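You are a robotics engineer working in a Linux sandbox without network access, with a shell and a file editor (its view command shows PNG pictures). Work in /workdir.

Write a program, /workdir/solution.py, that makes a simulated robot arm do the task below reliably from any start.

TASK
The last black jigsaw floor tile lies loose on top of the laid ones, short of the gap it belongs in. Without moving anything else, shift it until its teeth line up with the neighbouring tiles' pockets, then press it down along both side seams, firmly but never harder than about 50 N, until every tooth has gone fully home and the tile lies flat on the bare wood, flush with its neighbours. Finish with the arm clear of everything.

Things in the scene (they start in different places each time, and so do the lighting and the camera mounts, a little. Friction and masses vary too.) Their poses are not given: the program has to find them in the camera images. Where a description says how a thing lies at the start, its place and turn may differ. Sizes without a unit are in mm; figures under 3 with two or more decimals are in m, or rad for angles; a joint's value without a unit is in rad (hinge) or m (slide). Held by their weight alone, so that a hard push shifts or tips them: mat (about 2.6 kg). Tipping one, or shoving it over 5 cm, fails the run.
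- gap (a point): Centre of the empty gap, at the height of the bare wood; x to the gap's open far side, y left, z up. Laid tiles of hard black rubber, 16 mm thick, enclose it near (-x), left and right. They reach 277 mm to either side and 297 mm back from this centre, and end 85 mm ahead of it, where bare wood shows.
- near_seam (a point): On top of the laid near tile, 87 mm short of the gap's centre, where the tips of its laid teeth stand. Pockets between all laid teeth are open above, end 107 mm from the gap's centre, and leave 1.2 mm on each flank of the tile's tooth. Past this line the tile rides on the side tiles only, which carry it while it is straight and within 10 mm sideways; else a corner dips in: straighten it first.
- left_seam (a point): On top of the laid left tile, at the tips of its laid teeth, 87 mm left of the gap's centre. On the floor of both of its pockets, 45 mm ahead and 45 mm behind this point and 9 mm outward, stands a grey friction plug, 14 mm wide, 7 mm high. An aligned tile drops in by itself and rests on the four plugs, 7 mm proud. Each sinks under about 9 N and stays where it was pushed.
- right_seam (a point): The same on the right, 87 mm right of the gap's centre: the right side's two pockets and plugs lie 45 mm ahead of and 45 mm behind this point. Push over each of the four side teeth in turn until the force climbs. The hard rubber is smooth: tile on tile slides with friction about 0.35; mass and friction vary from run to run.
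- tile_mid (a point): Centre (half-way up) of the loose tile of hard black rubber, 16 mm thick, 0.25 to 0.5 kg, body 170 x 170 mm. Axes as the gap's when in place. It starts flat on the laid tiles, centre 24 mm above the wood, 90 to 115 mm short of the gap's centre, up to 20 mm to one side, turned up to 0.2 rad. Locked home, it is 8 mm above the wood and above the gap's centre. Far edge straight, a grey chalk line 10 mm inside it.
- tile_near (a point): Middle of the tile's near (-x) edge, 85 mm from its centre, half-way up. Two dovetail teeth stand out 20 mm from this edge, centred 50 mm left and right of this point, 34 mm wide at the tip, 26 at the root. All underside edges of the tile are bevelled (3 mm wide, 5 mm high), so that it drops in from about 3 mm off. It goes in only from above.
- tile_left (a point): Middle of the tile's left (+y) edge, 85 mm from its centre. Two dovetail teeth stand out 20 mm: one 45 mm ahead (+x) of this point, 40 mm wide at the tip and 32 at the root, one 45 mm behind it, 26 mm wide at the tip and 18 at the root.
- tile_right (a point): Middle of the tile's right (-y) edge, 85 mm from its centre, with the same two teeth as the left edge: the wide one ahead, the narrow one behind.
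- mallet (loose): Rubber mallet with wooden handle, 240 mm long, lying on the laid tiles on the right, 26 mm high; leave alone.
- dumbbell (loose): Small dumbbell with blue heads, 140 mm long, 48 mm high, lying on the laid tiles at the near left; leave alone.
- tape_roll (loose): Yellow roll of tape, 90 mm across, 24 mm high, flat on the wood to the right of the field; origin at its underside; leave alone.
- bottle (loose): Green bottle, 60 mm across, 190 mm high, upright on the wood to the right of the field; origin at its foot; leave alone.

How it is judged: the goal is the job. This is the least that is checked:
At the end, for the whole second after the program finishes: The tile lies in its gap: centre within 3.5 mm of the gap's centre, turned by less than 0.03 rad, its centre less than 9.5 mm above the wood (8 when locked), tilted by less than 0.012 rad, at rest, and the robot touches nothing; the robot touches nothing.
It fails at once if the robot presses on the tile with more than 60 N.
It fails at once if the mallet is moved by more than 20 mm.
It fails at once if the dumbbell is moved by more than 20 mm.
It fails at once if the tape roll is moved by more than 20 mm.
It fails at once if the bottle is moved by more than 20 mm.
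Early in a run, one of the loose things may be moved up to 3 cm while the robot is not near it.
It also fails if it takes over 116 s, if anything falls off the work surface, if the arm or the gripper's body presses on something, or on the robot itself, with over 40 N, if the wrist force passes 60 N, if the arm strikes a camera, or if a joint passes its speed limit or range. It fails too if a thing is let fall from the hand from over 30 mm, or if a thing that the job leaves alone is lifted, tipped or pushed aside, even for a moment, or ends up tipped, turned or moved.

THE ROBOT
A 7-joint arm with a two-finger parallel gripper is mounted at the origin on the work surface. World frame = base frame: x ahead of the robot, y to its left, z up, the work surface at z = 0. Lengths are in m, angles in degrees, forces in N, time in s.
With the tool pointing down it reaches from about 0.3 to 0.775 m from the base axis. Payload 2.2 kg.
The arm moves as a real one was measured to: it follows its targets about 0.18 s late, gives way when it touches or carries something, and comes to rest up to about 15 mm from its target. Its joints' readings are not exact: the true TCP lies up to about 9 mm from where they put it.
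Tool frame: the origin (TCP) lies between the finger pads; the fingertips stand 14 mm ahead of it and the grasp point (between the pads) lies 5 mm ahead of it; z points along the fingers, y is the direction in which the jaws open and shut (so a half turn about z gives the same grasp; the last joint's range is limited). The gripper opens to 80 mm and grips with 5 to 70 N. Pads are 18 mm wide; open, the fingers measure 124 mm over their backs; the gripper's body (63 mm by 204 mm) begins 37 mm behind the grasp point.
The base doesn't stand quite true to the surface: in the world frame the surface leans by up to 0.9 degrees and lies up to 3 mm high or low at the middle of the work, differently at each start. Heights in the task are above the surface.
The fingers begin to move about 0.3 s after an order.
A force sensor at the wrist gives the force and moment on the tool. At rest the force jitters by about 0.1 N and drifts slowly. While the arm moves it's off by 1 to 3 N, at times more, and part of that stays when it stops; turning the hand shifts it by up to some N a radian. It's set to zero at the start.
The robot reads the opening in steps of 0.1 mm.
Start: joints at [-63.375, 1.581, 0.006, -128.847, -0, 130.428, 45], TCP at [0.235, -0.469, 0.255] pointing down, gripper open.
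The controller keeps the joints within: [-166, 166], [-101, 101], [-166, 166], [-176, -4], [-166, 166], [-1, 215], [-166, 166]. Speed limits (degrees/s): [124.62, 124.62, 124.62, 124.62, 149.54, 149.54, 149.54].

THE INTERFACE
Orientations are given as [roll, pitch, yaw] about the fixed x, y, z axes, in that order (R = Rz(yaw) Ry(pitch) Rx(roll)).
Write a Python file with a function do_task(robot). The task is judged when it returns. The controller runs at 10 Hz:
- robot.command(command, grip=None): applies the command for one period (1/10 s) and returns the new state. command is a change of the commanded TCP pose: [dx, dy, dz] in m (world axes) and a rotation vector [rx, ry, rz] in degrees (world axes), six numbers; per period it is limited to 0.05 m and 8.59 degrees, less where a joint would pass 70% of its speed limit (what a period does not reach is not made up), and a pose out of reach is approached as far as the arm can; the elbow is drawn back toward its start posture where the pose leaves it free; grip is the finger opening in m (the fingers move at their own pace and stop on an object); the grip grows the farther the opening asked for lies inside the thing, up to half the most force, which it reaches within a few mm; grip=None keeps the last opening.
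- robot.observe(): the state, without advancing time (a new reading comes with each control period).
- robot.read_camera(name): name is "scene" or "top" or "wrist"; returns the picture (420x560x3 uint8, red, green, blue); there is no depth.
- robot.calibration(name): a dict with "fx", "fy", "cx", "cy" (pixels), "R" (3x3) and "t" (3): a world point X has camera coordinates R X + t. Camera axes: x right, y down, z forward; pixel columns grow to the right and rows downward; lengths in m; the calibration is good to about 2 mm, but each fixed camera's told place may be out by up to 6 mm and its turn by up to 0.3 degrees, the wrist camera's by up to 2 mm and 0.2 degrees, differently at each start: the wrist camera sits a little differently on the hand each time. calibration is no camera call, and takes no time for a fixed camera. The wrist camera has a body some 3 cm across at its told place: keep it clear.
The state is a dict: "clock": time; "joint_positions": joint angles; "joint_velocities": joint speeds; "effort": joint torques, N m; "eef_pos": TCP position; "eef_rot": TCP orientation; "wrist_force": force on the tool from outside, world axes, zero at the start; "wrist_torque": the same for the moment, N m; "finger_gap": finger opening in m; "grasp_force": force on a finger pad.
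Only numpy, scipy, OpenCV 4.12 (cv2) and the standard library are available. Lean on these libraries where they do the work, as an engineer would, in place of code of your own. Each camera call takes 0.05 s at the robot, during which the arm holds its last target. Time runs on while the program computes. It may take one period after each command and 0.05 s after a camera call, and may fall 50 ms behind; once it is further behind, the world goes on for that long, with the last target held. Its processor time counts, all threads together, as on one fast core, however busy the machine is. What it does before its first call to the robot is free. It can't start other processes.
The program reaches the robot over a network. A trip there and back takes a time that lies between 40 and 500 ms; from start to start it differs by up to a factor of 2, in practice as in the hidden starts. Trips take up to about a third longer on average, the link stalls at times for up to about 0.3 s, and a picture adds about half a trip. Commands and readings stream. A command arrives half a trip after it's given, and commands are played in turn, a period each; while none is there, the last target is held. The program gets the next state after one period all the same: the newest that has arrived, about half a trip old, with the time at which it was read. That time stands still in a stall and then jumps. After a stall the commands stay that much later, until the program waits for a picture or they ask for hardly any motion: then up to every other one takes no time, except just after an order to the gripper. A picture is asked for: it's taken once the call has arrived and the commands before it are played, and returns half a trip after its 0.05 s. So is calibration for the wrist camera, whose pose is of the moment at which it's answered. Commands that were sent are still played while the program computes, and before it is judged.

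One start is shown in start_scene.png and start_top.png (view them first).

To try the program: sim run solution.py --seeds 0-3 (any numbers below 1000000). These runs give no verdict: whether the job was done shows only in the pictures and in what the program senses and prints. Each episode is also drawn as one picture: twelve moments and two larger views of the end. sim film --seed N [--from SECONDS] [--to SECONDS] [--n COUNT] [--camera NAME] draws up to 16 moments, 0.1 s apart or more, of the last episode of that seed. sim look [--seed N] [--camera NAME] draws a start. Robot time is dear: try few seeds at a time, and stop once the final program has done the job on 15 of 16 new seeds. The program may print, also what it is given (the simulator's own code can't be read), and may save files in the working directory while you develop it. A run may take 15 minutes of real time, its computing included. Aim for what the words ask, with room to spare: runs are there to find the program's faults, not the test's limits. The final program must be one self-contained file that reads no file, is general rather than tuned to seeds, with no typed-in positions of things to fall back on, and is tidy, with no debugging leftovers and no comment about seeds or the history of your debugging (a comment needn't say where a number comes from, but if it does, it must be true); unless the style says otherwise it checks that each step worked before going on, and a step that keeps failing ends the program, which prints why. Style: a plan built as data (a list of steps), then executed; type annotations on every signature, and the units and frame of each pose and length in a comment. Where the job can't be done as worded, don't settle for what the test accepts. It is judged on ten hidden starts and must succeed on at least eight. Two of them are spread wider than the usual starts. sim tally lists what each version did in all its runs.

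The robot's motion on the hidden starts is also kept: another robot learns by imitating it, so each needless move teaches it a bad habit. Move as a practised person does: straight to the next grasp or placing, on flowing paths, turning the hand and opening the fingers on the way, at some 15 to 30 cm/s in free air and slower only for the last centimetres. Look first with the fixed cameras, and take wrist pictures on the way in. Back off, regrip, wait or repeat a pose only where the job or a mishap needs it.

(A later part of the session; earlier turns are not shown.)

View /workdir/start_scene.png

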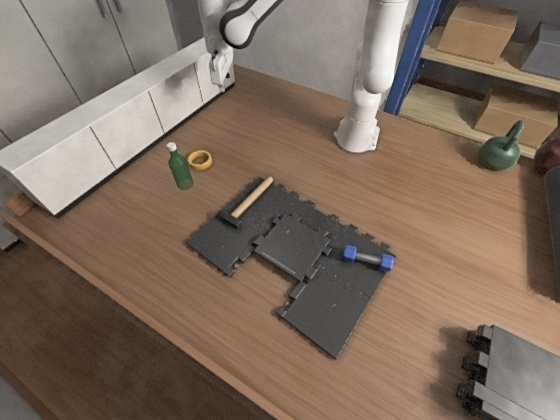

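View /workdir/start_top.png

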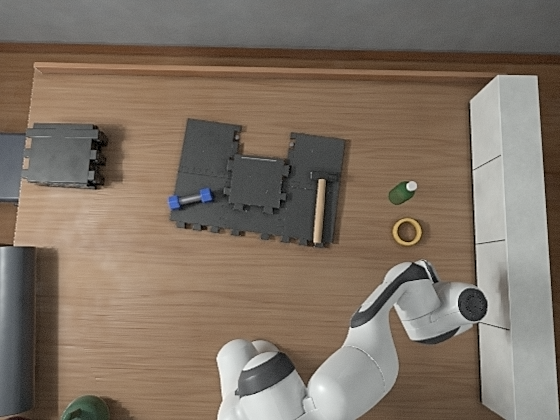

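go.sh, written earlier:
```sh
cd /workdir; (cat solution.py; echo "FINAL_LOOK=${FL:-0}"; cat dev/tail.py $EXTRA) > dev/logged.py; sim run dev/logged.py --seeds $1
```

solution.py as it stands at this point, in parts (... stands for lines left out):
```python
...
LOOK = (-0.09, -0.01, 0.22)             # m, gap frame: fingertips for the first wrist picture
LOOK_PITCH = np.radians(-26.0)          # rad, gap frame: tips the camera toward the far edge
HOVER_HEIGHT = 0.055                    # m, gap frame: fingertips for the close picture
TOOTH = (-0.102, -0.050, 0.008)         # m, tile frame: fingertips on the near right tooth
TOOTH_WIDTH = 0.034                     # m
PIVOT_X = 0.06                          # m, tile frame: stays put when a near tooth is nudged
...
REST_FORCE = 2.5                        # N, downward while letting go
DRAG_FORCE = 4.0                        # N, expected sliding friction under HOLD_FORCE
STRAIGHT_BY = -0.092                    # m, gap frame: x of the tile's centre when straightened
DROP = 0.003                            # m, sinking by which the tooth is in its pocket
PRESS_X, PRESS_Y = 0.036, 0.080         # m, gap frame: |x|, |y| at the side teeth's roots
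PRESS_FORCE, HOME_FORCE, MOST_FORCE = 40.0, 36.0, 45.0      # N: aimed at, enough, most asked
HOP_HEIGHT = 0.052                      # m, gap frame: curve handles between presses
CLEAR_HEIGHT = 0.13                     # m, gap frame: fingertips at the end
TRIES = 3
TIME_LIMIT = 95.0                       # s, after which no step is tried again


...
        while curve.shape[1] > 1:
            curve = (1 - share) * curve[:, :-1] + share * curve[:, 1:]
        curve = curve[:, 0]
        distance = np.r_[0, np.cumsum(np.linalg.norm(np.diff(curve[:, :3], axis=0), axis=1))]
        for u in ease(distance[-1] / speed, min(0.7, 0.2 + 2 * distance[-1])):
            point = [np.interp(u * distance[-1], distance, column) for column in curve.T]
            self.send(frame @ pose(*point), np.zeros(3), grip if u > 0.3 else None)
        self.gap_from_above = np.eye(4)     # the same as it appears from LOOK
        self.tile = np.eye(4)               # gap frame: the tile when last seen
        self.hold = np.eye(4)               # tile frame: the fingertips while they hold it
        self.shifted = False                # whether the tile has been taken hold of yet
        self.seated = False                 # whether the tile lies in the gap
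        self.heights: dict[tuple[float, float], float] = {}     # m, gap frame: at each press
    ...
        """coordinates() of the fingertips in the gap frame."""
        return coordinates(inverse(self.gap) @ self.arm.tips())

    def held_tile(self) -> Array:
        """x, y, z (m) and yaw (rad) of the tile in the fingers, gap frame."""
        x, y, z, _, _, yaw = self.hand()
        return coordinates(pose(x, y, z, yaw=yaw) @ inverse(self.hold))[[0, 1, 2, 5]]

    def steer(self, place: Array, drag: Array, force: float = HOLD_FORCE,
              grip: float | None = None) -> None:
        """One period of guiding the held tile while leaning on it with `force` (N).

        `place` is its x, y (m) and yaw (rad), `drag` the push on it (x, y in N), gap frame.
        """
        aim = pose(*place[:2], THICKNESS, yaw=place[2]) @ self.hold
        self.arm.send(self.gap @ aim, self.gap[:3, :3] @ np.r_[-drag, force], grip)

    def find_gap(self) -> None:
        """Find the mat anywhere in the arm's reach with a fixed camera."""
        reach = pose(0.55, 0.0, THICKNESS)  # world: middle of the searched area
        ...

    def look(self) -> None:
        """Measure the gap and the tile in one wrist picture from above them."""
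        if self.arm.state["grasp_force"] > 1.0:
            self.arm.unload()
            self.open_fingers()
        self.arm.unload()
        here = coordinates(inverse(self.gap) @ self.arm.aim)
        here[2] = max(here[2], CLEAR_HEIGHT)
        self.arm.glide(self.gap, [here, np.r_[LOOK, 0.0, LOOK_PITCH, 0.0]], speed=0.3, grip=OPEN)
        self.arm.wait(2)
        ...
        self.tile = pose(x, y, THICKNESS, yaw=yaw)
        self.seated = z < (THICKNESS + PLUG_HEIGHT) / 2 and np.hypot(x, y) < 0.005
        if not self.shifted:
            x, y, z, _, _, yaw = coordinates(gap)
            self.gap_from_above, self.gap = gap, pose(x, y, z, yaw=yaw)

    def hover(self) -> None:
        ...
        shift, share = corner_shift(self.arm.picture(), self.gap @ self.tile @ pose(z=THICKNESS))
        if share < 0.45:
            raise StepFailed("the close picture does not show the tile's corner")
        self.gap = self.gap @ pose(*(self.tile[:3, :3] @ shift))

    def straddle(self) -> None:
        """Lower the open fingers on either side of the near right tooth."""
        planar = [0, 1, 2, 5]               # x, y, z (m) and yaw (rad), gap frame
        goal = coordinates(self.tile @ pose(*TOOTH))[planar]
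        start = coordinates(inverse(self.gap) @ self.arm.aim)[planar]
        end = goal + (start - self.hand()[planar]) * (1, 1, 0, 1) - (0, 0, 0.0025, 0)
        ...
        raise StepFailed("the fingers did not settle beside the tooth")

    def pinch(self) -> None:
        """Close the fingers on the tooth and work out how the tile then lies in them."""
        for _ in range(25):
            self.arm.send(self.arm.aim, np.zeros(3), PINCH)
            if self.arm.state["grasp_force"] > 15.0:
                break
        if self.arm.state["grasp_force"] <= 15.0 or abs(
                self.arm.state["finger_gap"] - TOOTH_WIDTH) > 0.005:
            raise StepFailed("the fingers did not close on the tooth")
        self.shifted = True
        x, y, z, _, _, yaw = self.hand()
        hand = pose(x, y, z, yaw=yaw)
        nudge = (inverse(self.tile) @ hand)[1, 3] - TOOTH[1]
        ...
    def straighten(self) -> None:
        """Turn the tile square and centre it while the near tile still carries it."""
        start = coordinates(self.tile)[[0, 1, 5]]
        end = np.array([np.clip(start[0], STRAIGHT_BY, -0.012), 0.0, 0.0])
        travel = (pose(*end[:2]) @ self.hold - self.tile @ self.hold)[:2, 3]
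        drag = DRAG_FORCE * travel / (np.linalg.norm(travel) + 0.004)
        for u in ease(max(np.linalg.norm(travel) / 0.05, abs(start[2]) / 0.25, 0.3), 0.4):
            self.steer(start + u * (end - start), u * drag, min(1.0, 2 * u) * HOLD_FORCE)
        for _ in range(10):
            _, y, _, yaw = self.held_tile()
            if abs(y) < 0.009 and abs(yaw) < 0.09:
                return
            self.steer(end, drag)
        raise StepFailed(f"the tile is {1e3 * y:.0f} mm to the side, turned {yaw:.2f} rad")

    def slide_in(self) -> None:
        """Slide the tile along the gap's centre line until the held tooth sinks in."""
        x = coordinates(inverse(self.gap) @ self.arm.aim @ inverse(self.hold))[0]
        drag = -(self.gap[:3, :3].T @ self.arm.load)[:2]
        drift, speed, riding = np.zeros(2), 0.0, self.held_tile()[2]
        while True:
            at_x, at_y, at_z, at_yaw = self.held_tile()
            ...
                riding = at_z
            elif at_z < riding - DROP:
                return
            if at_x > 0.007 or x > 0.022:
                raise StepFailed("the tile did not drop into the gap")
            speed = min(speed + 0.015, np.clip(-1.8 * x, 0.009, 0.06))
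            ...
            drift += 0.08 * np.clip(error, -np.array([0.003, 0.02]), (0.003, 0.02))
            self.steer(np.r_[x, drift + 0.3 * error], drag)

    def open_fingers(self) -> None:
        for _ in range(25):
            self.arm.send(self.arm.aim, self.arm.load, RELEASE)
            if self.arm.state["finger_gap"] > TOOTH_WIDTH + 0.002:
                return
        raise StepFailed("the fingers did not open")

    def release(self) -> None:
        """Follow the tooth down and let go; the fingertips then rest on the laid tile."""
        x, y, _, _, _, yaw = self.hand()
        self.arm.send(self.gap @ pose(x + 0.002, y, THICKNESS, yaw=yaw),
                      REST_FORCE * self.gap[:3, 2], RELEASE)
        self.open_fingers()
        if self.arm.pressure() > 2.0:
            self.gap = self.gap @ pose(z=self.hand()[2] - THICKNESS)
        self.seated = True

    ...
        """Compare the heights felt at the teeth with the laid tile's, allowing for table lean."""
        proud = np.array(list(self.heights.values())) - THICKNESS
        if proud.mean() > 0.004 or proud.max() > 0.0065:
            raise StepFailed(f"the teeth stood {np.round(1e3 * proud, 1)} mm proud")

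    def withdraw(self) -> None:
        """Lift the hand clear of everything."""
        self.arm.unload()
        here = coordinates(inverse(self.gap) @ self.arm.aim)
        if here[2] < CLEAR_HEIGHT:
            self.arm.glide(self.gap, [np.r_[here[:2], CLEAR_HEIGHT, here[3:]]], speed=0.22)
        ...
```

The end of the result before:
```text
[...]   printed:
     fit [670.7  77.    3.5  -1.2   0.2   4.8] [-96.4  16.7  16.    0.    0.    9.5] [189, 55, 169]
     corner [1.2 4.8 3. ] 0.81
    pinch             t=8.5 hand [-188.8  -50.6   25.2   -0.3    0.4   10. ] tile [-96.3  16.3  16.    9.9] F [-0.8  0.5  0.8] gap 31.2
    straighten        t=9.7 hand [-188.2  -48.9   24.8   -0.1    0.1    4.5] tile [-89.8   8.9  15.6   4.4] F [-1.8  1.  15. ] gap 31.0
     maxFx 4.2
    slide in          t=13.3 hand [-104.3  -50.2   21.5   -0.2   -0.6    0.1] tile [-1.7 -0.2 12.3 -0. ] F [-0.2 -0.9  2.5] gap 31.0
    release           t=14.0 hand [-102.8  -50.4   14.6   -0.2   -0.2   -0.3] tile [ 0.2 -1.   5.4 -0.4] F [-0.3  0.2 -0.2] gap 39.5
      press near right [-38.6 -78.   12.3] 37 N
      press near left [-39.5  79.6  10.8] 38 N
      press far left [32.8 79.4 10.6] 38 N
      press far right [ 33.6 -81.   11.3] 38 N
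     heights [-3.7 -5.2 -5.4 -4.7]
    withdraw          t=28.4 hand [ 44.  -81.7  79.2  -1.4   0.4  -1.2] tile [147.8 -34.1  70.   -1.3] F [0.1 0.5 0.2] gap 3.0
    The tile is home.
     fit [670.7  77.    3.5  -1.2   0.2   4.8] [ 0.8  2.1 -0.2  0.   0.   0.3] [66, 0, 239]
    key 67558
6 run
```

```bash
cd /workdir; python3 - <<'E'
s=open('solution.py').read()
def rep(a,b):
    global s
    assert s.count(a)==1,a
    s=s.replace(a,b)
def between(a,b,new):
    global s
    i=s.index(a);j=s.index(b,i);s=s[:i]+new+s[j:]
rep("TOOTH = (-0.102, -0.050, 0.008)  ","TOOTH = (-0.102, -0.050, 0.0055) ")
rep("TOOTH_WIDTH) > 0.005","TOOTH_WIDTH) > 0.006")
rep("TIME_LIMIT = 95.0","TIME_LIMIT = 85.0")
rep('''            x, y, z, _, _, yaw = coordinates(gap)
            self.gap_from_above''','''            x, y, _, _, _, yaw = coordinates(gap)
            z = (gap @ tile @ pose(*TOOTH[:2], -THICKNESS))[2, 3]   # level, true at the tooth
            self.gap_from_above''')
rep('''        self.gap = self.gap @ pose(*(self.tile''','''        shift[2] /= 2                       # both pictures tell the height about equally well
        self.gap = self.gap @ pose(*(self.tile''')
rep('''        if self.arm.state["grasp_force"] > 1.0:
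            self.arm.unload()
            self.open_fingers()
        self.arm.unload()
        here = coordinates(inverse(self.gap) @ self.arm.aim)
        here[2]''','''        self.let_go()
        here = self.aimed()
        here[2]''')
rep('''        """Lift the hand clear of everything."""
        self.arm.unload()
''','''        """Lift the hand clear of everything."""
        self.let_go()
''')
s=s.replace("coordinates(inverse(self.gap) @ self.arm.aim)","self.aimed()")
between('    def open_fingers','    def release','')
rep('''    def find_gap(''','''    def open_fingers(self) -> None:
        """Open the fingers just enough to free the tooth."""
        for _ in range(25):
            self.arm.send(self.arm.aim, self.arm.load, RELEASE)
            if self.arm.state["finger_gap"] > TOOTH_WIDTH + 0.002:
                return
        raise StepFailed("the fingers did not open")

    def let_go(self) -> None:
        """Stop pressing on the tile, and free it if it is held."""
        self.arm.unload()
        if self.arm.state["grasp_force"] > 1.0:
            self.open_fingers()

    def find_gap(''')
rep('''    def held_tile(''','''    def aimed(self) -> Array:
        """coordinates() of where they were last sent, gap frame."""
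        return coordinates(inverse(self.gap) @ self.arm.aim)

    def held_tile(''')
rep('''        distance = np.r_[0, np.cumsum(np.linalg.norm(np.diff(curve[:, :3], axis=0), axis=1))]
''','''        legs = np.diff(curve, axis=0) * (1, 1, 1, 0.2, 0.2, 0.2)    # a rad counts as 0.2 m
        distance = np.r_[0, np.cumsum(np.linalg.norm(legs, axis=1))]
''')
open('solution.py','w').write(s)
E
cat > dev/x_y.py <<'E'
_pinch=Job.pinch;_n=[0]
def _p(j):
    _pinch(j);_n[0]+=1
    if _n[0]==1: j.hold=pose(y=.008)@j.hold;j.tile=j.tile@pose(y=-.008)
PLAN[4]=Step('pinch',_p,'look',True)
E
sed 's/pose(y=.008)/pose(yaw=.08)/; s/pose(y=-.008)/pose(yaw=-.08)/' dev/x_y.py > dev/x_yaw.py
echo "DROP=0.02" > dev/x_drop.py
for t in y:9 yaw:1 drop:5; do echo == $t; FL=1 EXTRA=dev/x_${t%:*}.py bash dev/go.sh ${t#*:} | grep -vE "  look|  hover|  press|1 run"; done
```

```text
== y:9
seed 9: ran (42.65 s, 0.72 s of it while the program computed)
  peaks (forces smoothed over 0.04 s; joint_speed as a share of its limit): {'wrist_N': 42.84, 'joint_speed': 0.57}
  printed:
     fit [670.7  77.1   3.4  -1.2   0.3   4.8] [-96.4  16.7  16.    0.    0.    9.5] [186, 54, 170]
     corner [0.6 4.8 0. ] 0.82
    pinch             t=8.6 hand [-188.8  -50.4   22.5   -0.2    0.4   10. ] tile [-95.    8.5  16.    9.8] F [-1.3  0.6  1.6] gap 31.9
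    straighten        t=9.8 hand [-188.1  -44.6   22.2   -0.2    0.1    4.1] tile [-88.8   4.4  15.7   3.9] F [-1.8 -2.2 15.4] gap 31.9
    slide in          t=14.4 hand [-95.5 -41.9  22.4  -0.2  -0.6   0.1] tile [ 7.   0.  15.9 -0.1] F [-2.8  0.   7.1] gap 31.9
    'slide in' failed: the tile did not drop into the gap
     fit [670.7  77.1   3.4  -1.2   0.3   4.8] [ 8.9 11.7 16.7  0.   0.   0.8] [98, 12, 233]
     corner [ 1.2 -3.   1.5] 0.8
    pinch             t=21.6 hand [-92.9 -39.8  22.6  -0.8   0.4   0.8] tile [ 8.9 11.7 16.   0.8] F [ 0.3  0.5 -1. ] gap 31.8
    straighten        t=22.9 hand [-98.7 -43.4  22.   -0.6  -0.6   0.1] tile [ 3.8  6.9 15.3  0.2] F [ 3.6  3.4 11.3] gap 31.8
     maxFx 9.1
    slide in          t=23.1 hand [-104.9  -48.5   15.5   -0.7   -0.3   -0.4] tile [-2.   0.9  8.9 -0.3] F [ 9.1  1.8 -1.6] gap 31.8
    release           t=23.8 hand [-104.8  -48.6   16.    -0.7   -0.5   -0.4] tile [-1.8  0.8  9.4 -0.4] F [-0.8  3.1  2.7] gap 38.7
     heights [-0.1 -1.6 -1.6 -1. ]
    withdraw          t=39.1 hand [ 44.8 -79.6  73.4  -1.4   0.3  -1. ] tile [148.3 -31.4  66.7  -1. ] F [ 0.8  0.7 -0.5] gap 46.0
    The tile is home.
     fit [670.7  77.1   3.4  -1.2   0.3   4.8] [-0.3  0.3  0.4  0.   0.  -0.2] [6, 0, 250]
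    key 67558
seed 9 drawn, picture: /workdir/pics/film_35_9.png
== yaw:1
seed 1: ran (48.26 s, 0.77 s of it while the program computed)
  peaks (forces smoothed over 0.04 s; joint_speed as a share of its limit): {'wrist_N': 43.16, 'joint_speed': 0.57}
  printed:
     fit [649.9 -48.6   5.3  -1.2  -0.    7.4] [-106.9   -3.1   16.     0.     0.    -2.1] [169, 72, 192]
     corner [-1.2  4.2  0. ] 0.8
    pinch             t=9.3 hand [-210.9  -49.9   23.     0.6    0.1   -2.1] tile [-106.9   -3.3   16.    -6.5] F [ 0.3  0.8 -0.2] gap 31.9
    straighten        t=10.4 hand [-205.4  -51.6   22.9    0.1   -0.1    0.2] tile [-103.2   -1.    15.8   -4.3] F [-3.   0.7  8.6] gap 31.9
    slide in          t=15.4 hand [-90.2 -58.   22.5  -0.2  -0.3   4.3] tile [ 8.1 -0.2 15.4 -0.2] F [-3.2  0.8  7.6] gap 31.9
    'slide in' failed: the tile did not drop into the gap
     fit [649.9 -48.6   5.3  -1.2  -0.    7.4] [12.6  2.4 14.8  0.   0.   4.2] [54, 11, 259]
     corner [ 0.6 -3.   0. ] 0.83
    pinch             t=23.5 hand [-85.4 -54.3  22.7   0.8   0.    4.1] tile [12.6  2.6 16.   4. ] F [ 1.   0.7 -0.9] gap 32.0
    straighten        t=24.4 hand [-86.4 -53.8  21.4   0.6  -0.4   3.4] tile [12.4  1.9 14.7  3.2] F [ 3.8  1.5 11.4] gap 32.0
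    slide in          t=24.4 hand [-86.4 -53.8  21.4   0.6  -0.4   3.4] tile [12.4  1.9 14.7  3.2] F [ 3.8  1.5 11.4] gap 32.0
    'slide in' failed: the tile did not drop into the gap
     fit [649.9 -48.6   5.3  -1.2  -0.    7.4] [-0.8  0.6  5.4  0.   0.   0.4] [40, 0, 265]
     heights [-2.5 -3.6 -3.8 -3.8]
    withdraw          t=44.6 hand [ 44.4 -75.1  77.5  -0.1   0.4  -1.3] tile [147.4 -27.7  70.8  -1.4] F [0.4 0.6 0.4] gap 46.0
    The tile is home.
     fit [649.9 -48.6   5.3  -1.2  -0.    7.4] [ 0.1 -1.  -1.1  0.   0.  -0. ] [49, 0, 291]
    key 63681
seed 1 drawn, picture: /workdir/pics/film_36_1.png
== drop:5
seed 5: ran (38.42 s, 0.53 s of it while the program computed)
  peaks (forces smoothed over 0.04 s; joint_speed as a share of its limit): {'wrist_N': 41.81, 'joint_speed': 0.64}
  printed:
     fit [706.1 -94.4   5.2  -0.4   0.1  -2. ] [-113.3   -4.9   16.     0.     0.   -10.3] [183, 69, 166]
     corner [-2.4  5.4 -3. ] 0.8
    pinch             t=9.1 hand [-225.2  -35.9   22.8    0.3    0.3  -10.1] tile [-113.4   -5.1   16.   -10.1] F [-0.4 -0.6  0.1] gap 32.3
    straighten        t=10.4 hand [-211.9  -41.5   22.7   -0.    -0.5   -4.3] tile [-103.7    0.6   15.9   -4.3] F [-4.1  0.5  7.9] gap 32.0
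    slide in          t=15.5 hand [-104.6  -51.7   15.3   -0.2    0.9    0.2] tile [-0.  -1.3  8.5  0.2] F [-8.3 -0.8  5.1] gap 32.0
    'slide in' failed: the tile did not drop into the gap
     fit [706.1 -94.4   5.2  -0.4   0.1  -2. ] [0.3 2.3 6.8 0.  0.  0.4] [26, 0, 244]
     heights [-0.4  0.6  1.  -0.9]
    withdraw          t=34.9 hand [ 44.6 -76.1  67.2  -0.3   0.9  -1.3] tile [150.4 -28.5  60.4  -1.3] F [-0.2 -0.6 -0.4] gap 46.0
    The tile is home.
     fit [706.1 -94.4   5.2  -0.4   0.1  -2. ] [0.6 2.  1.2 0.  0.  0.2] [75, 0, 252]
    key 82198
seed 5 drawn, picture: /workdir/pics/film_37_5.png
```

```bash
cd /workdir; python3 - <<'E'
s=open('solution.py').read()
def rep(a,b):
    global s
    assert s.count(a)==1,a
    s=s.replace(a,b)
def between(a,b,new):
    global s
    i=s.index(a);j=s.index(b,i);s=s[:i]+new+s[j:]
rep('if self.arm.state["grasp_force"] > 1.0:','if self.pinching:')
rep('''        """Open the fingers just enough to free the tooth."""
''','''        """Open the fingers just enough to free the tooth."""
        self.pinching = False
''')
rep('''how the tile then lies in them."""
''','''how the tile then lies in them."""
        self.pinching = True
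''')
rep('''        self.shifted = False ''','''        self.riding = THICKNESS             # m, gap frame: the held tile's z on the laid tiles
        self.pinching = False               # whether the fingers are ordered onto the tooth
        self.shifted = False ''')
rep('''        self.shifted = True
''','''        self.shifted, self.riding = True, THICKNESS
''')
rep('''    def steer(self, place: Array, drag: Array, force: float = HOLD_FORCE,
              grip: float | None = None) -> None:''','''    def sunk(self) -> bool:
        """Whether the held tooth has gone down into its pocket."""
        x, _, z, _ = self.held_tile()
        return bool(x > -NEARLY_THERE and z < self.riding - DROP)

    def steer(self, place: Array, drag: Array, force: float = HOLD_FORCE) -> None:''')
rep("np.r_[-drag, force], grip)","np.r_[-drag, force])")
rep("DROP = 0.003 ","NEARLY_THERE = 0.015                    # m short of the gap's centre: before this nothing sinks\nDROP = 0.003 ")
rep("STRAIGHT_BY, -0.012)","STRAIGHT_BY, -NEARLY_THERE)")
between("            self.steer(start + u * (end","    def slide_in",'''            self.steer(start + u * (end - start), u * drag, min(1.0, 2 * u) * HOLD_FORCE)
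            if self.sunk():
                return
        for _ in range(15):
            x, y, _, yaw = self.held_tile()
            if self.sunk() or (x < -0.005 and abs(y) < 0.009 and abs(yaw) < 0.09):
                return
            self.steer(end, drag)
        raise StepFailed(f"the tile is {1e3 * y:.0f} mm to the side, turned {yaw:.2f} rad")

''')
between("        drift, speed, riding","            if at_x > 0.007",'''        drift, speed = np.zeros(2), 0.0     # drift: sideways (m) and yaw (rad) correction
        while not self.sunk():
            at_x, at_y, at_z, at_yaw = self.held_tile()
            if at_x < -NEARLY_THERE:
                self.riding = at_z
''')
between("        shift[2] /= 2","    def straddle",'''        if self.shifted:                    # the gap's place is already corrected
            self.tile = self.tile @ pose(*shift[:2])
        else:
            shift[2] /= 2                   # both pictures tell the height about equally well
            self.gap = self.gap @ pose(*(self.tile[:3, :3] @ shift))

''')
rep('''mm proud")

    def withdraw''','''mm proud")
        print(f"Teeth pressed to {np.round(1e3 * proud, 1)} mm from the laid tile's height.")

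    def withdraw''')
open('solution.py','w').write(s)
E
cat solution.py; awk 'length>100' solution.py
```

```bash
cd /workdir; FL=1 EXTRA=dev/x_yaw.py bash dev/go.sh 1 | grep -vE "  look|  hover|  press|1 run"; FL=2 bash dev/go.sh 5 | grep -E "peaks|probe|Teeth|fail"
```

```text
"""Slide the last jigsaw floor tile into its gap by one of its teeth and press it home.

Units: m, rad, N and s unless a comment says otherwise. A pose is a 4x4 matrix.
Frames:
  world  the robot's base frame, as its joint readings give it.
  gap    origin on the wood at the gap's centre; x to its open side, y left, z up.
  tile   origin under the loose tile's centre; axes as the gap's when it is in place.
  tips   origin midway between the fingertips; x to the wrist camera, y along the jaws, z up.
"""
from __future__ import annotations

from dataclasses import dataclass
from functools import partial
from typing import Any, Callable

import cv2
import numpy as np
from scipy.ndimage import gaussian_filter1d
from scipy.optimize import least_squares
from scipy.spatial.transform import Rotation

Array = np.ndarray
Template = Callable[[Array, Array], Array]

# ---- Geometry (m) ----
THICKNESS = 0.016
HALF_BODY = 0.085                       # tile frame: centre to body edge
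PLUG_X, PLUG_Y, PLUG_RADIUS, PLUG_HEIGHT = 0.045, 0.096, 0.007, 0.007   # gap frame, far pair
CHALK_X, CHALK_HALF_WIDTH, CHALK_HALF_LENGTH = 0.075, 0.0015, 0.060     # tile frame
SEAM = 0.087                            # gap frame: centre to the tips of the laid teeth
MAT_BACK, MAT_SIDE = 0.277, 0.277       # gap frame: extent of the laid tiles, outer teeth aside
# Left halves of the top faces' outlines, anticlockwise: (x, y) in m, tile and gap frame.
TILE_HALF = 1e-3 * np.array([
    (85, 85), (61, 85), (65, 105), (25, 105), (29, 85), (-36, 85), (-32, 105), (-58, 105),
    (-54, 85), (-85, 85), (-85, 63), (-105, 67), (-105, 33), (-85, 37)])
MAT_HALF = 1e-3 * np.array([
    (-87, 87), (-55.6, 87), (-59.6, 107), (-30.4, 107), (-34.4, 87), (27.4, 87), (23.4, 107),
    (66.6, 107), (62.6, 87), (85, 87), (85, 277)])

# ---- Robot ----
PERIOD = 0.1                            # s
TIP_LENGTH = 0.014                      # m, TCP to fingertips
OPEN, PINCH, RELEASE, SHUT = 0.056, 0.020, 0.046, 0.003     # m, finger openings asked for
# How far the hand gives per N on the fingertips. Axes: outward from the base, left, up.
GIVE = 1e-3 * np.array([[1.4, 0.0, 0.45], [0.0, 2.15, 0.0], [0.45, 0.0, 1.95]])      # m/N
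TWIST = np.radians([[0.0, 0.06, 0.0], [-0.18, 0.0, -0.08], [0.0, 0.0, 0.0]])         # rad/N
SHORTFALL = 0.007                       # m, by which joint friction ends an outward hop early

# ---- The job ----
LOOK = (-0.09, -0.01, 0.22)             # m, gap frame: fingertips for the first wrist picture
LOOK_PITCH = np.radians(-26.0)          # rad, gap frame: tips the camera toward the far edge
HOVER_HEIGHT = 0.055                    # m, gap frame: fingertips for the close picture
TOOTH = (-0.102, -0.050, 0.0055)        # m, tile frame: fingertips on the near right tooth
TOOTH_WIDTH = 0.034                     # m
PIVOT_X = 0.06                          # m, tile frame: stays put when a near tooth is nudged
HOLD_FORCE = 9.0                        # N, downward while shifting
REST_FORCE = 2.5                        # N, downward while letting go
DRAG_FORCE = 4.0                        # N, expected sliding friction under HOLD_FORCE
STRAIGHT_BY = -0.092                    # m, gap frame: x of the tile's centre when straightened
NEARLY_THERE = 0.015                    # m short of the gap's centre: before this nothing sinks
DROP = 0.003                            # m, sinking by which the tooth is in its pocket
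PRESS_X, PRESS_Y = 0.036, 0.080         # m, gap frame: |x|, |y| at the side teeth's roots
PRESS_FORCE, HOME_FORCE, MOST_FORCE = 40.0, 36.0, 45.0      # N: aimed at, enough, most asked
HOP_HEIGHT = 0.052                      # m, gap frame: curve handles between presses
CLEAR_HEIGHT = 0.13                     # m, gap frame: fingertips at the end
TRIES = 3
TIME_LIMIT = 85.0                       # s, after which no step is tried again


class StepFailed(Exception):
    """A step's check did not pass."""


# ======================================================================== geometry

def pose(x: float = 0.0, y: float = 0.0, z: float = 0.0,
         roll: float = 0.0, pitch: float = 0.0, yaw: float = 0.0) -> Array:
    """Pose from a position (m) and angles about the fixed x, y, z axes (rad)."""
    matrix = np.eye(4)
    matrix[:3, :3] = Rotation.from_euler("xyz", [roll, pitch, yaw]).as_matrix()
    matrix[:3, 3] = x, y, z
    return matrix


def coordinates(matrix: Array) -> Array:
    """The inverse of pose(): x, y, z (m), roll, pitch, yaw (rad)."""
    return np.r_[matrix[:3, 3], Rotation.from_matrix(matrix[:3, :3]).as_euler("xyz")]


def inverse(matrix: Array) -> Array:
    return np.linalg.inv(matrix)


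def ease(cruise: float, ramp: float) -> Array:
    """Progress from 0 to 1, one value a period, starting and ending at rest.

    `cruise` (s) is the time it would take at full speed; the soft ends add about `ramp` (s).
    """
    speed = np.convolve(np.ones(max(1, int(np.ceil(cruise / PERIOD)))),
                        np.hanning(round(ramp / PERIOD) + 3)[1:-1])
    return np.cumsum(speed) / speed.sum()


def mirrored(half: Array) -> Array:
    """The right-hand counterpart of a left-hand outline, running the same way round."""
    return half[::-1] * (1, -1)


def edge_samples(line: Array, spacing: float) -> Array:
    """Rows of (x, y, outward nx, ny) along an anticlockwise polyline; lengths in m."""
    rows = []
    for start, end in zip(line[:-1], line[1:]):
        length = np.linalg.norm(end - start)
        along = (end - start) / length
        count = max(1, round(length / spacing))
        rows += [(*(start + along * length * (i + 0.5) / count), along[1], -along[0])
                 for i in range(count)]
    return np.array(rows)


TILE_OUTLINE = np.vstack([TILE_HALF, mirrored(TILE_HALF), TILE_HALF[:1]])
CHALK_CORNERS = (CHALK_X, 0.0) + np.array([(1, -1), (1, 1), (-1, 1), (-1, -1), (1, -1)]) * (
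    CHALK_HALF_WIDTH, CHALK_HALF_LENGTH)
CHALK_SIDES = np.vstack([edge_samples(CHALK_CORNERS[i:i + 2], 0.004) for i in (0, 2)])
CHALK_ENDS = np.vstack([edge_samples(CHALK_CORNERS[i:i + 2], 0.0003)[2:-2] for i in (1, 3)])
TILE_EDGES = np.vstack([edge_samples(TILE_OUTLINE, 0.004), CHALK_SIDES, CHALK_ENDS])
MAT_EDGES = np.vstack([edge_samples(MAT_HALF, 0.003), edge_samples(mirrored(MAT_HALF), 0.003)])
PLUG_EDGES = np.array([(PLUG_X + PLUG_RADIUS * np.cos(a), y + PLUG_RADIUS * np.sin(a),
                        np.cos(a), np.sin(a))
                       for y in (PLUG_Y, -PLUG_Y) for a in np.arange(36) * np.pi / 18])


# ======================================================================== vision

@dataclass(frozen=True)
class Picture:
    rgb: Array              # float32, 0..255
    projection: Array       # 3x4, world (m) to pixels

    def pixels(self, frame: Array, xy: Array) -> Array:
        """Pixels of points (m) in the z = 0 plane of a frame (world pose)."""
        homography = (self.projection @ frame)[:, [0, 1, 3]]
        points = xy @ homography[:, :2].T + homography[:, 2]
        return points[..., :2] / points[..., 2:]

    def sample(self, channel: Array, frame: Array, xy: Array, outside: float = 0.0) -> Array:
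        """A channel's values at a 2-D grid of such points."""
        return cv2.remap(channel, self.pixels(frame, xy).astype(np.float32), None,
                         cv2.INTER_LINEAR, borderValue=outside)

    def greyness(self) -> Array:
        """+1 on colourless things such as the rubber, -1 on the wood."""
        smooth = cv2.GaussianBlur(self.rgb, (0, 0), 0.8)
        warmth = (smooth[..., 0] - smooth[..., 2]) / (smooth.sum(axis=2) + 10)
        levels = np.clip(warmth * 1200, 0, 255).astype(np.uint8)
        threshold, _ = cv2.threshold(levels, 0, 255, cv2.THRESH_OTSU)
        return np.where(levels <= threshold, 1, -1).astype(np.float32)

    def chalkiness(self, width: int) -> Array:
        """0..1: how much a stripe up to `width` pixels wide outshines its surroundings."""
        blue = cv2.GaussianBlur(self.rgb[..., 2], (0, 0), 0.8)
        ground = cv2.morphologyEx(blue, cv2.MORPH_OPEN, np.ones((width, width), np.uint8))
        return np.clip((blue - ground) / 40, 0, 1)


def camera_matrix(robot: Any, name: str) -> Array:
    """3x4 projection from the world (m) to a camera's pixels."""
    lens = robot.calibration(name)
    intrinsics = np.array([[lens["fx"], 0, lens["cx"]], [0, lens["fy"], lens["cy"]], [0, 0, 1]])
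    return intrinsics @ np.column_stack([lens["R"], lens["t"]])


def grid(half: float, cell: float) -> Array:
    """Square grid of (x, y) points in m, centred on the origin."""
    count = round(half / cell)
    axis = np.arange(-count, count + 1) * cell
    return np.stack(np.meshgrid(axis, axis, indexing="ij"), axis=-1)


def search(picture: Picture, channel: Array, frame: Array, template: Template, size: float,
           span: float, turn: float, cell: float) -> tuple[Array, float]:
    """World pose at which a flat template best matches a channel, and the match's share.

    The template reaches `size` (m) from its origin. It is tried within `span` (m) and `turn`
    (rad) of `frame` (world pose), in steps of `cell` (m).
    """
    view = picture.sample(channel, frame, grid(size + span, cell))
    points = grid(size, cell)
    best = (-np.inf, frame)
    for yaw in np.linspace(-turn, turn, 2 * int(np.ceil(turn * size / cell / 1.5)) + 1):
        local = points @ pose(yaw=yaw)[:2, :2]
        weights = template(local[..., 0], local[..., 1]).astype(np.float32)
        scores = cv2.matchTemplate(view, weights, cv2.TM_CCORR) / np.abs(weights).sum()
        index = np.array(np.unravel_index(scores.argmax(), scores.shape))
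        if scores.max() > best[0]:
            shift = (index - (len(scores) - 1) / 2) * cell
            best = (float(scores.max()), frame @ pose(*shift, yaw=yaw))
    return best[1], best[0]


def whole_mat(x: Array, y: Array) -> Array:
    """Greyness expected along the mat's outline; x, y in m, gap frame."""
    beyond = np.maximum.reduce([x - HALF_BODY, -x - MAT_BACK, np.abs(y) - MAT_SIDE,
                                np.minimum(x, SEAM - np.abs(y))])
    return -np.sign(beyond) * (np.abs(beyond) < 0.03)


def gap_mouth(x: Array, y: Array) -> Array:
    """Greyness expected round the uncovered part of the gap; x, y in m, gap frame."""
    side = np.where(np.abs(x - PLUG_X) < 0.02, SEAM + 0.02, SEAM)
    beyond = np.maximum(x - HALF_BODY, side - np.abs(y))
    return -np.sign(beyond) * ((np.abs(beyond) < 0.012) & (x > 0.01) & (np.abs(y) < 0.125))


def chalk_line(x: Array, y: Array) -> Array:
    """Chalkiness expected on and round the line; x, y in m from its middle, tile axes."""
    on = (np.abs(x) < CHALK_HALF_WIDTH) & (np.abs(y) < CHALK_HALF_LENGTH)
    near = (np.abs(x) < 4 * CHALK_HALF_WIDTH) & (np.abs(y) < CHALK_HALF_LENGTH + 0.008)
    return np.where(on, 1.0, -0.25 * near)


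def find_edges(picture: Picture, frame: Array, samples: Array,
               reach: float) -> tuple[Array, Array]:
    """The samples of a face (at world pose `frame`) whose edge shows within `reach` (m),
    and the pixels at which it does."""
    if len(samples) == 0:
        return samples, np.zeros((0, 2))
    # Top faces are lighter or greyer than the walls, shadows and wood beside them.
    face = 2.2 * picture.rgb[..., 2] - 1.2 * picture.rgb[..., 0]
    step = 0.0002
    offsets = np.arange(-reach, reach + step / 2, step)
    points = samples[:, None, :2] + offsets[None, :, None] * samples[:, None, 2:]
    profiles = picture.sample(face, frame, points, outside=np.nan)
    fall = -gaussian_filter1d(profiles, 2.0, axis=1, order=1, mode="nearest")
    peak = np.nan_to_num(fall).argmax(axis=1)
    rows = np.arange(len(samples))
    seen = (fall[rows, peak] > 2.0) & (peak > 0) & (peak < len(offsets) - 1)
    return samples[seen], picture.pixels(frame, points[rows, peak])[seen]


def edge_errors(picture: Picture, frame: Array, samples: Array, pixels: Array) -> Array:
    """Outward distance (m) of the pixels from their samples, on the face at `frame`."""
    homography = inverse((picture.projection @ frame)[:, [0, 1, 3]])
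    points = pixels @ homography[:, :2].T + homography[:, 2]
    return np.sum((points[:, :2] / points[:, 2:] - samples[:, :2]) * samples[:, 2:], axis=1)


def uncovered(picture: Picture, frame: Array, samples: Array, tile_top: Array) -> Array:
    """The samples of a face that the loose tile does not hide; both poses in the world."""
    cover = picture.pixels(tile_top, TILE_OUTLINE).astype(np.float32)
    distance = [cv2.pointPolygonTest(cover, (float(u), float(v)), True)
                for u, v in picture.pixels(frame, samples[:, :2])]
    return samples[np.array(distance) < -4]


def facing_away(picture: Picture, frame: Array, samples: Array) -> Array:
    """The samples of a face (world pose) below which the camera sees no wall."""
    local = picture.projection @ frame
    eye = -np.linalg.solve(local[:, :3], local[:, 3])
    return samples[np.sum((eye[:2] - samples[:, :2]) * samples[:, 2:], axis=1) < 0]


def fit_scene(picture: Picture, gap: Array, tile: Array,
              gap_known: bool) -> tuple[Array, Array, list[int]]:
    """Refine the gap's pose (world) and the tile's (gap frame) on their edges.

    The gap is kept if it is known; otherwise the tile's height above it is. Also returns how
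    many edge samples agree on the mat, on the plugs and on the tile.
    """
    # Prior spread (m, rad) of the changes: gap x, y, z, roll, pitch, yaw; tile x, y, z, yaw.
    free, height = (0.0, 0.01) if gap_known else (0.01, 0.0)
    spread = np.array([free] * 5 + [5 * free, 0.01, 0.01, height, 0.05])
    noise = 0.0004                      # m, of one edge sample
    top = pose(z=THICKNESS)

    def poses(scaled: Array) -> tuple[Array, Array]:
        change = scaled * spread
        return gap @ pose(*change[:6]), tile @ pose(*change[6:9], yaw=change[9])

    def faces(scaled: Array) -> list[Array]:
        ground, loose = poses(scaled)
        return [ground @ top, ground @ pose(z=PLUG_HEIGHT), ground @ loose @ top]

    def errors(scaled: Array, edges: list[tuple[Array, Array]]) -> list[Array]:
        return [edge_errors(picture, frame, *found) / noise
                for frame, found in zip(faces(scaled), edges)]

    def residuals(scaled: Array, edges: list[tuple[Array, Array]]) -> Array:
        return np.concatenate([*errors(scaled, edges), scaled])

    scaled = np.zeros(len(spread))
    for reach in (0.005, 0.004, 0.0025, 0.0016):
        mat_top, plug_top, tile_top = faces(scaled)
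        mat = uncovered(picture, mat_top, MAT_EDGES, tile_top)
        if reach > 0.002:               # the foot of a lit wall could pass for its top edge
            mat = facing_away(picture, mat_top, mat)
        plugs = uncovered(picture, plug_top, PLUG_EDGES, tile_top)
        edges = [find_edges(picture, mat_top, mat, reach),
                 find_edges(picture, plug_top, plugs, reach),
                 find_edges(picture, tile_top, TILE_EDGES, reach)]
< truncated lines 301-397 >
...le curve.shape[1] > 1:
            curve = (1 - share) * curve[:, :-1] + share * curve[:, 1:]
        curve = curve[:, 0]
        legs = np.diff(curve, axis=0) * (1, 1, 1, 0.2, 0.2, 0.2)    # a rad counts as 0.2 m
        distance = np.r_[0, np.cumsum(np.linalg.norm(legs, axis=1))]
        for u in ease(distance[-1] / speed, min(0.7, 0.2 + 2 * distance[-1])):
            point = [np.interp(u * distance[-1], distance, column) for column in curve.T]
            self.send(frame @ pose(*point), np.zeros(3), grip if u > 0.3 else None)


# ======================================================================== the job

class Job:
    """What is known of the scene, and the actions that the plan's steps name."""

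    def __init__(self, robot: Any) -> None:
        self.robot = robot
        self.arm = Arm(robot)
        self.gap = np.eye(4)                # world pose of the gap frame
        self.gap_from_above = np.eye(4)     # the same as it appears from LOOK
        self.tile = np.eye(4)               # gap frame: the tile when last seen
        self.hold = np.eye(4)               # tile frame: the fingertips while they hold it
        self.riding = THICKNESS             # m, gap frame: the held tile's z on the laid tiles
        self.pinching = False               # whether the fingers are ordered onto the tooth
        self.shifted = False                # whether the tile has been taken hold of yet
        self.seated = False                 # whether the tile lies in the gap
        self.heights: dict[tuple[float, float], float] = {}     # m, gap frame: at each press

    def hand(self) -> Array:
        """coordinates() of the fingertips in the gap frame."""
        return coordinates(inverse(self.gap) @ self.arm.tips())

    def aimed(self) -> Array:
        """coordinates() of where they were last sent, gap frame."""
        return coordinates(inverse(self.gap) @ self.arm.aim)

    def held_tile(self) -> Array:
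        """x, y, z (m) and yaw (rad) of the tile in the fingers, gap frame."""
        x, y, z, _, _, yaw = self.hand()
        return coordinates(pose(x, y, z, yaw=yaw) @ inverse(self.hold))[[0, 1, 2, 5]]

    def sunk(self) -> bool:
        """Whether the held tooth has gone down into its pocket."""
        x, _, z, _ = self.held_tile()
        return bool(x > -NEARLY_THERE and z < self.riding - DROP)

    def steer(self, place: Array, drag: Array, force: float = HOLD_FORCE) -> None:
        """One period of guiding the held tile while leaning on it with `force` (N).

        `place` is its x, y (m) and yaw (rad), `drag` the push on it (x, y in N), gap frame.
        """
        aim = pose(*place[:2], THICKNESS, yaw=place[2]) @ self.hold
        self.arm.send(self.gap @ aim, self.gap[:3, :3] @ np.r_[-drag, force])

    def open_fingers(self) -> None:
        """Open the fingers just enough to free the tooth."""
        self.pinching = False
        for _ in range(25):
            self.arm.send(self.arm.aim, self.arm.load, RELEASE)
            if self.arm.state["finger_gap"] > TOOTH_WIDTH + 0.002:
                return
        raise StepFailed("the fingers did not open")

    def let_go(self) -> None:
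        """Stop pressing on the tile, and free it if it is held."""
        self.arm.unload()
        if self.pinching:
            self.open_fingers()

    def find_gap(self) -> None:
        """Find the mat anywhere in the arm's reach with a fixed camera."""
        reach = pose(0.55, 0.0, THICKNESS)  # world: middle of the searched area
        for name in ("top", "scene"):
            picture = Picture(np.asarray(self.robot.read_camera(name), np.float32),
                              camera_matrix(self.robot, name))
            mat_top, share = search(picture, picture.greyness(), reach, whole_mat,
                                    size=0.38, span=0.3, turn=0.7, cell=0.005)
            if share > 0.55:
                self.gap = mat_top @ pose(z=-THICKNESS)
                return
        raise StepFailed("neither fixed camera shows the mat")

    def look(self) -> None:
        """Measure the gap and the tile in one wrist picture from above them."""
        self.let_go()
        here = self.aimed()
        here[2] = max(here[2], CLEAR_HEIGHT)
        self.arm.glide(self.gap, [here, np.r_[LOOK, 0.0, LOOK_PITCH, 0.0]], speed=0.3, grip=OPEN)
        self.arm.wait(2)
        picture = self.arm.picture()
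        gap = self.gap_from_above
        if not self.shifted:
            mat_top, _ = search(picture, picture.greyness(), self.gap @ pose(z=THICKNESS),
                                gap_mouth, size=0.15, span=0.03, turn=0.05, cell=0.0015)
            gap = mat_top @ pose(z=-THICKNESS)
        line, _ = search(picture, picture.chalkiness(11), gap @ pose(0.015, z=2 * THICKNESS),
                         chalk_line, size=0.07, span=0.09, turn=0.4, cell=0.001)
        tile = inverse(gap) @ line @ pose(-CHALK_X, z=-THICKNESS)
        gap, tile, (on_mat, on_plugs, on_tile) = fit_scene(picture, gap, tile, self.shifted)
        if on_tile < 100 or (not self.shifted and (on_mat < 50 or on_plugs < 25)):
            raise StepFailed("the wrist picture does not show the gap's and the tile's edges")
        x, y, z, _, _, yaw = coordinates(tile)
        self.tile = pose(x, y, THICKNESS, yaw=yaw)
        self.seated = z < (THICKNESS + PLUG_HEIGHT) / 2 and np.hypot(x, y) < 0.005
        if not self.shifted:
            x, y, _, _, _, yaw = coordinates(gap)
            z = (gap @ tile @ pose(*TOOTH[:2], -THICKNESS))[2, 3]   # level, true at the tooth
            self.gap_from_above, self.gap = gap, pose(x, y, z, yaw=yaw)

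    def hover(self) -> None:
        """Come down over the tooth; a close picture takes out the joint readings' error."""
        x, y, _, _, _, yaw = coordinates(self.tile @ pose(*TOOTH))
        self.arm.glide(self.gap, [np.array([x, y, CLEAR_HEIGHT, 0, 0, yaw]),
                                  np.array([x, y, HOVER_HEIGHT, 0, 0, yaw])], speed=0.28)
        self.arm.wait(2)
        shift, share = corner_shift(self.arm.picture(), self.gap @ self.tile @ pose(z=THICKNESS))
        if share < 0.45:
            raise StepFailed("the close picture does not show the tile's corner")
        if self.shifted:                    # the gap's place is already corrected
            self.tile = self.tile @ pose(*shift[:2])
        else:
            shift[2] /= 2                   # both pictures tell the height about equally well
            self.gap = self.gap @ pose(*(self.tile[:3, :3] @ shift))

    def straddle(self) -> None:
        """Lower the open fingers on either side of the near right tooth."""
        planar = [0, 1, 2, 5]               # x, y, z (m) and yaw (rad), gap frame
        goal = coordinates(self.tile @ pose(*TOOTH))[planar]
        start = self.aimed()[planar]
        end = goal + (start - self.hand()[planar]) * (1, 1, 0, 1) - (0, 0, 0.0025, 0)
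        self.arm.tare()
        path = [start + (end - start) * np.array([min(1, 2 * u)] * 2 + [u, u])
                for u in ease(0.4, 0.3)]
        for count in range(40):
            error = goal - self.hand()[planar]
            if self.arm.pressure() > 6.0:
                raise StepFailed("the fingers came down on something")
            if np.all(np.abs(error) < (0.0045, 0.003, 0.003, 0.035)):
                return
            if count > len(path) + 4:
                end += 0.1 * error
            x, y, z, yaw = path[count] if count < len(path) else end
            self.arm.send(self.gap @ pose(x, y, z, yaw=yaw), np.zeros(3))
        raise StepFailed("the fingers did not settle beside the tooth")

    def pinch(self) -> None:
        """Close the fingers on the tooth and work out how the tile then lies in them."""
        self.pinching = True
        for _ in range(25):
            self.arm.send(self.arm.aim, np.zeros(3), PINCH)
            if self.arm.state["grasp_force"] > 15.0:
                break
        if self.arm.state["grasp_force"] <= 15.0 or abs(
                self.arm.state["finger_gap"] - TOOTH_WIDTH) > 0.006:
            raise StepFailed("the fingers did not close on the tooth")
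        self.shifted, self.riding = True, THICKNESS
        x, y, z, _, _, yaw = self.hand()
        hand = pose(x, y, z, yaw=yaw)
        nudge = (inverse(self.tile) @ hand)[1, 3] - TOOTH[1]
        swing = nudge / (TOOTH[0] - PIVOT_X)
        self.tile = self.tile @ pose(PIVOT_X, yaw=swing) @ pose(-PIVOT_X)
        self.hold = inverse(self.tile) @ hand

    def straighten(self) -> None:
        """Turn the tile square and centre it while the near tile still carries it."""
        start = coordinates(self.tile)[[0, 1, 5]]
        end = np.array([np.clip(start[0], STRAIGHT_BY, -NEARLY_THERE), 0.0, 0.0])
        travel = (pose(*end[:2]) @ self.hold - self.tile @ self.hold)[:2, 3]
        drag = DRAG_FORCE * travel / (np.linalg.norm(travel) + 0.004)
        for u in ease(max(np.linalg.norm(travel) / 0.05, abs(start[2]) / 0.25, 0.3), 0.4):
            self.steer(start + u * (end - start), u * drag, min(1.0, 2 * u) * HOLD_FORCE)
            if self.sunk():
                return
        for _ in range(15):
            x, y, _, yaw = self.held_tile()
            if self.sunk() or (x < -0.005 and abs(y) < 0.009 and abs(yaw) < 0.09):
                return
            self.steer(end, drag)
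        raise StepFailed(f"the tile is {1e3 * y:.0f} mm to the side, turned {yaw:.2f} rad")

    def slide_in(self) -> None:
        """Slide the tile along the gap's centre line until the held tooth sinks in."""
        x = coordinates(inverse(self.gap) @ self.arm.aim @ inverse(self.hold))[0]
        drag = -(self.gap[:3, :3].T @ self.arm.load)[:2]
        drift, speed = np.zeros(2), 0.0     # drift: sideways (m) and yaw (rad) correction
        while not self.sunk():
            at_x, at_y, at_z, at_yaw = self.held_tile()
            if at_x < -NEARLY_THERE:
                self.riding = at_z
            if at_x > 0.007 or x > 0.022:
                raise StepFailed("the tile did not drop into the gap")
            speed = min(speed + 0.015, np.clip(-1.8 * x, 0.009, 0.06))
            x += speed * PERIOD
            drag += 0.35 * (np.array([DRAG_FORCE, 0.0]) - drag)
            error = -np.array([at_y, at_yaw])
            drift += 0.08 * np.clip(error, -np.array([0.003, 0.02]), (0.003, 0.02))
            self.steer(np.r_[x, drift + 0.3 * error], drag)

    def release(self) -> None:
        """Follow the tooth down and let go; the fingertips then rest on the laid tile."""
        x, y, _, _, _, yaw = self.hand()
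        self.arm.send(self.gap @ pose(x + 0.002, y, THICKNESS, yaw=yaw),
                      REST_FORCE * self.gap[:3, 2], RELEASE)
        self.open_fingers()
        if self.arm.pressure() > 2.0:
            self.gap = self.gap @ pose(z=self.hand()[2] - THICKNESS)
        self.seated = True

    def press(self, x: float, y: float) -> None:
        """Press the tile at x, y (m, gap frame) until it stands firm on the wood."""
        self.arm.unload()
        here = self.aimed()
        above = THICKNESS + PLUG_HEIGHT + 0.006
        lead = x + SHORTFALL
        rise = np.r_[here[:2], HOP_HEIGHT, 0, 0, 0]
        self.arm.glide(self.gap, [rise, rise, np.array([lead, y, HOP_HEIGHT, 0, 0, 0]),
                                  np.array([lead, y, above, 0, 0, 0])], speed=0.22, grip=SHUT)
        for z in np.linspace(above, THICKNESS, 4)[1:]:
            self.arm.send(self.gap @ pose(lead, y, z), np.zeros(3))
        flush, up = self.arm.aim, self.gap[:3, 2]
        forces = np.r_[np.linspace(0, PRESS_FORCE, 10)[1:], np.full(8, PRESS_FORCE),
                       np.linspace(PRESS_FORCE, MOST_FORCE, 8), np.full(10, MOST_FORCE)]
        for force in forces:
            self.arm.send(flush, force * up)
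            if self.arm.pressure() > HOME_FORCE:
                self.heights[x, y] = self.hand()[2]
                return
        raise StepFailed(f"the force only climbed to {self.arm.pressure():.0f} N")

    def check_flush(self) -> None:
        """Compare the heights felt at the teeth with the laid tile's, allowing for table lean."""
        proud = np.array(list(self.heights.values())) - THICKNESS
        if proud.mean() > 0.004 or proud.max() > 0.0065:
            raise StepFailed(f"the teeth stood {np.round(1e3 * proud, 1)} mm proud")
        print(f"Teeth pressed to {np.round(1e3 * proud, 1)} mm from the laid tile's height.")

    def withdraw(self) -> None:
        """Lift the hand clear of everything."""
        self.let_go()
        here = self.aimed()
        if here[2] < CLEAR_HEIGHT:
            self.arm.glide(self.gap, [np.r_[here[:2], CLEAR_HEIGHT, here[3:]]], speed=0.22)
        for _ in range(20):
            if self.hand()[2] > CLEAR_HEIGHT / 2:
                return
            self.arm.wait()
        raise StepFailed("the hand did not rise")


# ======================================================================== the plan

@dataclass(frozen=True)
class Step:
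    name: str
    action: Callable[[Job], None]       # raises StepFailed if its check does not pass
    resume: str | None = None           # the step to go back to after a failure; default itself
    shifting: bool = False              # left out once the tile lies in the gap


PLAN = [
    Step("find the gap", Job.find_gap),
    Step("look", Job.look),
    Step("hover", Job.hover, resume="look", shifting=True),
    Step("straddle", Job.straddle, resume="look", shifting=True),
    Step("pinch", Job.pinch, resume="look", shifting=True),
    Step("straighten", Job.straighten, resume="look", shifting=True),
    Step("slide in", Job.slide_in, resume="look", shifting=True),
    Step("release", Job.release, shifting=True),
    Step("press near right", partial(Job.press, x=-PRESS_X, y=-PRESS_Y)),
    Step("press near left", partial(Job.press, x=-PRESS_X, y=PRESS_Y)),
    Step("press far left", partial(Job.press, x=PRESS_X, y=PRESS_Y)),
    Step("press far right", partial(Job.press, x=PRESS_X, y=-PRESS_Y)),
    Step("check flush", Job.check_flush, resume="look"),
    Step("withdraw", Job.withdraw),
]


def execute(plan: list[Step], job: Job) -> None:
    """Run the steps in order; a step that keeps failing ends the run with the hand lifted."""
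    names = [step.name for step in plan]
    failures = dict.fromkeys(names, 0)
    index = 0
    while index < len(plan):
        step = plan[index]
        try:
            if not (step.shifting and job.seated):
                step.action(job)
            index += 1
        except StepFailed as reason:
            failures[step.name] += 1
            print(f"'{step.name}' failed: {reason}")
            if failures[step.name] >= TRIES or job.arm.state["clock"] > TIME_LIMIT:
                print(f"Giving up at '{step.name}'.")
                job.withdraw()
                return
            index = names.index(step.resume or step.name)
    print("The tile is home.")


def do_task(robot: Any) -> None:
    execute(PLAN, Job(robot))
```

```text
seed 1: stopped at 24.82 s: the program stopped with an error, or used up its computing time (24.82 s, 0.68 s of it while the program computed)
  peaks (forces smoothed over 0.04 s; joint_speed as a share of its limit): {'wrist_N': 11.69, 'joint_speed': 0.33}
  printed:
    Traceback (most recent call last):
      File "/workdir/dev/logged.py", line 733, in do_task
        execute([wrap(s) for s in PLAN],job)
        ~~~~~~~^^^^^^^^^^^^^^^^^^^^^^^^^^^^^
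      File "/workdir/dev/logged.py", line 683, in execute
        step.action(job)
        ~~~~~~~~~~~^^^^^
      File "/workdir/dev/logged.py", line 725, in a
        f=np.array([l[6] for l in _L['log'][n:]]);print(' maxFx %.1f'%abs(f[:,0]).max())
                                                                          ~^^^^^
    IndexError: too many indices for array: array is 1-dimensional, but 2 were indexed
     fit [649.9 -48.6   5.3  -1.2  -0.    7.4] [-106.9   -3.1   16.     0.     0.    -2.1] [169, 72, 192]
     corner [-1.2  4.2  0. ] 0.8
    pinch             t=9.3 hand [-210.9  -49.9   23.     0.6    0.1   -2.1] tile [-106.9   -3.3   16.    -6.5] F [ 0.3  0.8 -0.2] gap 31.9
    straighten        t=10.4 hand [-205.4  -51.6   22.9    0.1   -0.1    0.2] tile [-103.2   -1.    15.8   -4.3] F [-3.   0.7  8.6] gap 31.9
    slide in          t=15.4 hand [-90.2 -58.   22.5  -0.2  -0.3   4.3] tile [ 8.1 -0.2 15.4 -0.2] F [-3.2  0.8  7.6] gap 31.9
    'slide in' failed: the tile did not drop into the gap
     fit [649.9 -48.6   5.3  -1.2  -0.    7.4] [12.6  2.4 14.8  0.   0.   4.2] [54, 11, 259]
     corner [ 0.6 -3.   0. ] 0.83
    pinch             t=23.5 hand [-84.6 -57.3  22.7   0.8   0.    4.1] tile [13.4 -0.3 16.   4. ] F [ 1.   0.7 -0.8] gap 32.0
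    straighten        t=24.7 hand [-91.7 -53.8  18.5   0.5  -0.5   2.3] tile [ 8.1  0.1 11.8  2.2] F [3.9 1.7 3.9] gap 32.0
    slide in          t=24.7 hand [-91.7 -53.8  18.5   0.5  -0.5   2.3] tile [ 8.1  0.1 11.8  2.2] F [3.9 1.7 3.9] gap 32.0
    key 63681
seed 1 drawn, picture: /workdir/pics/film_38_1.png
  peaks (forces smoothed over 0.04 s; joint_speed as a share of its limit): {'wrist_N': 42.34, 'joint_speed': 0.58}
    Teeth pressed to [0.4 1.3 1.9 0.2] mm from the laid tile's height.
     probe [-68.5 -69.1  16.4]
     probe [ -78.1 -122.9   15.8]
     probe [  69.9 -125.9   17.9]
     probe [ 70.5 -69.   18.4]
     probe [66.3 71.4 19.5]
     probe [ 63.4 126.3  20.2]
     probe [-68.2 124.   18.6]
     probe [-70.7  69.   17.9]
```

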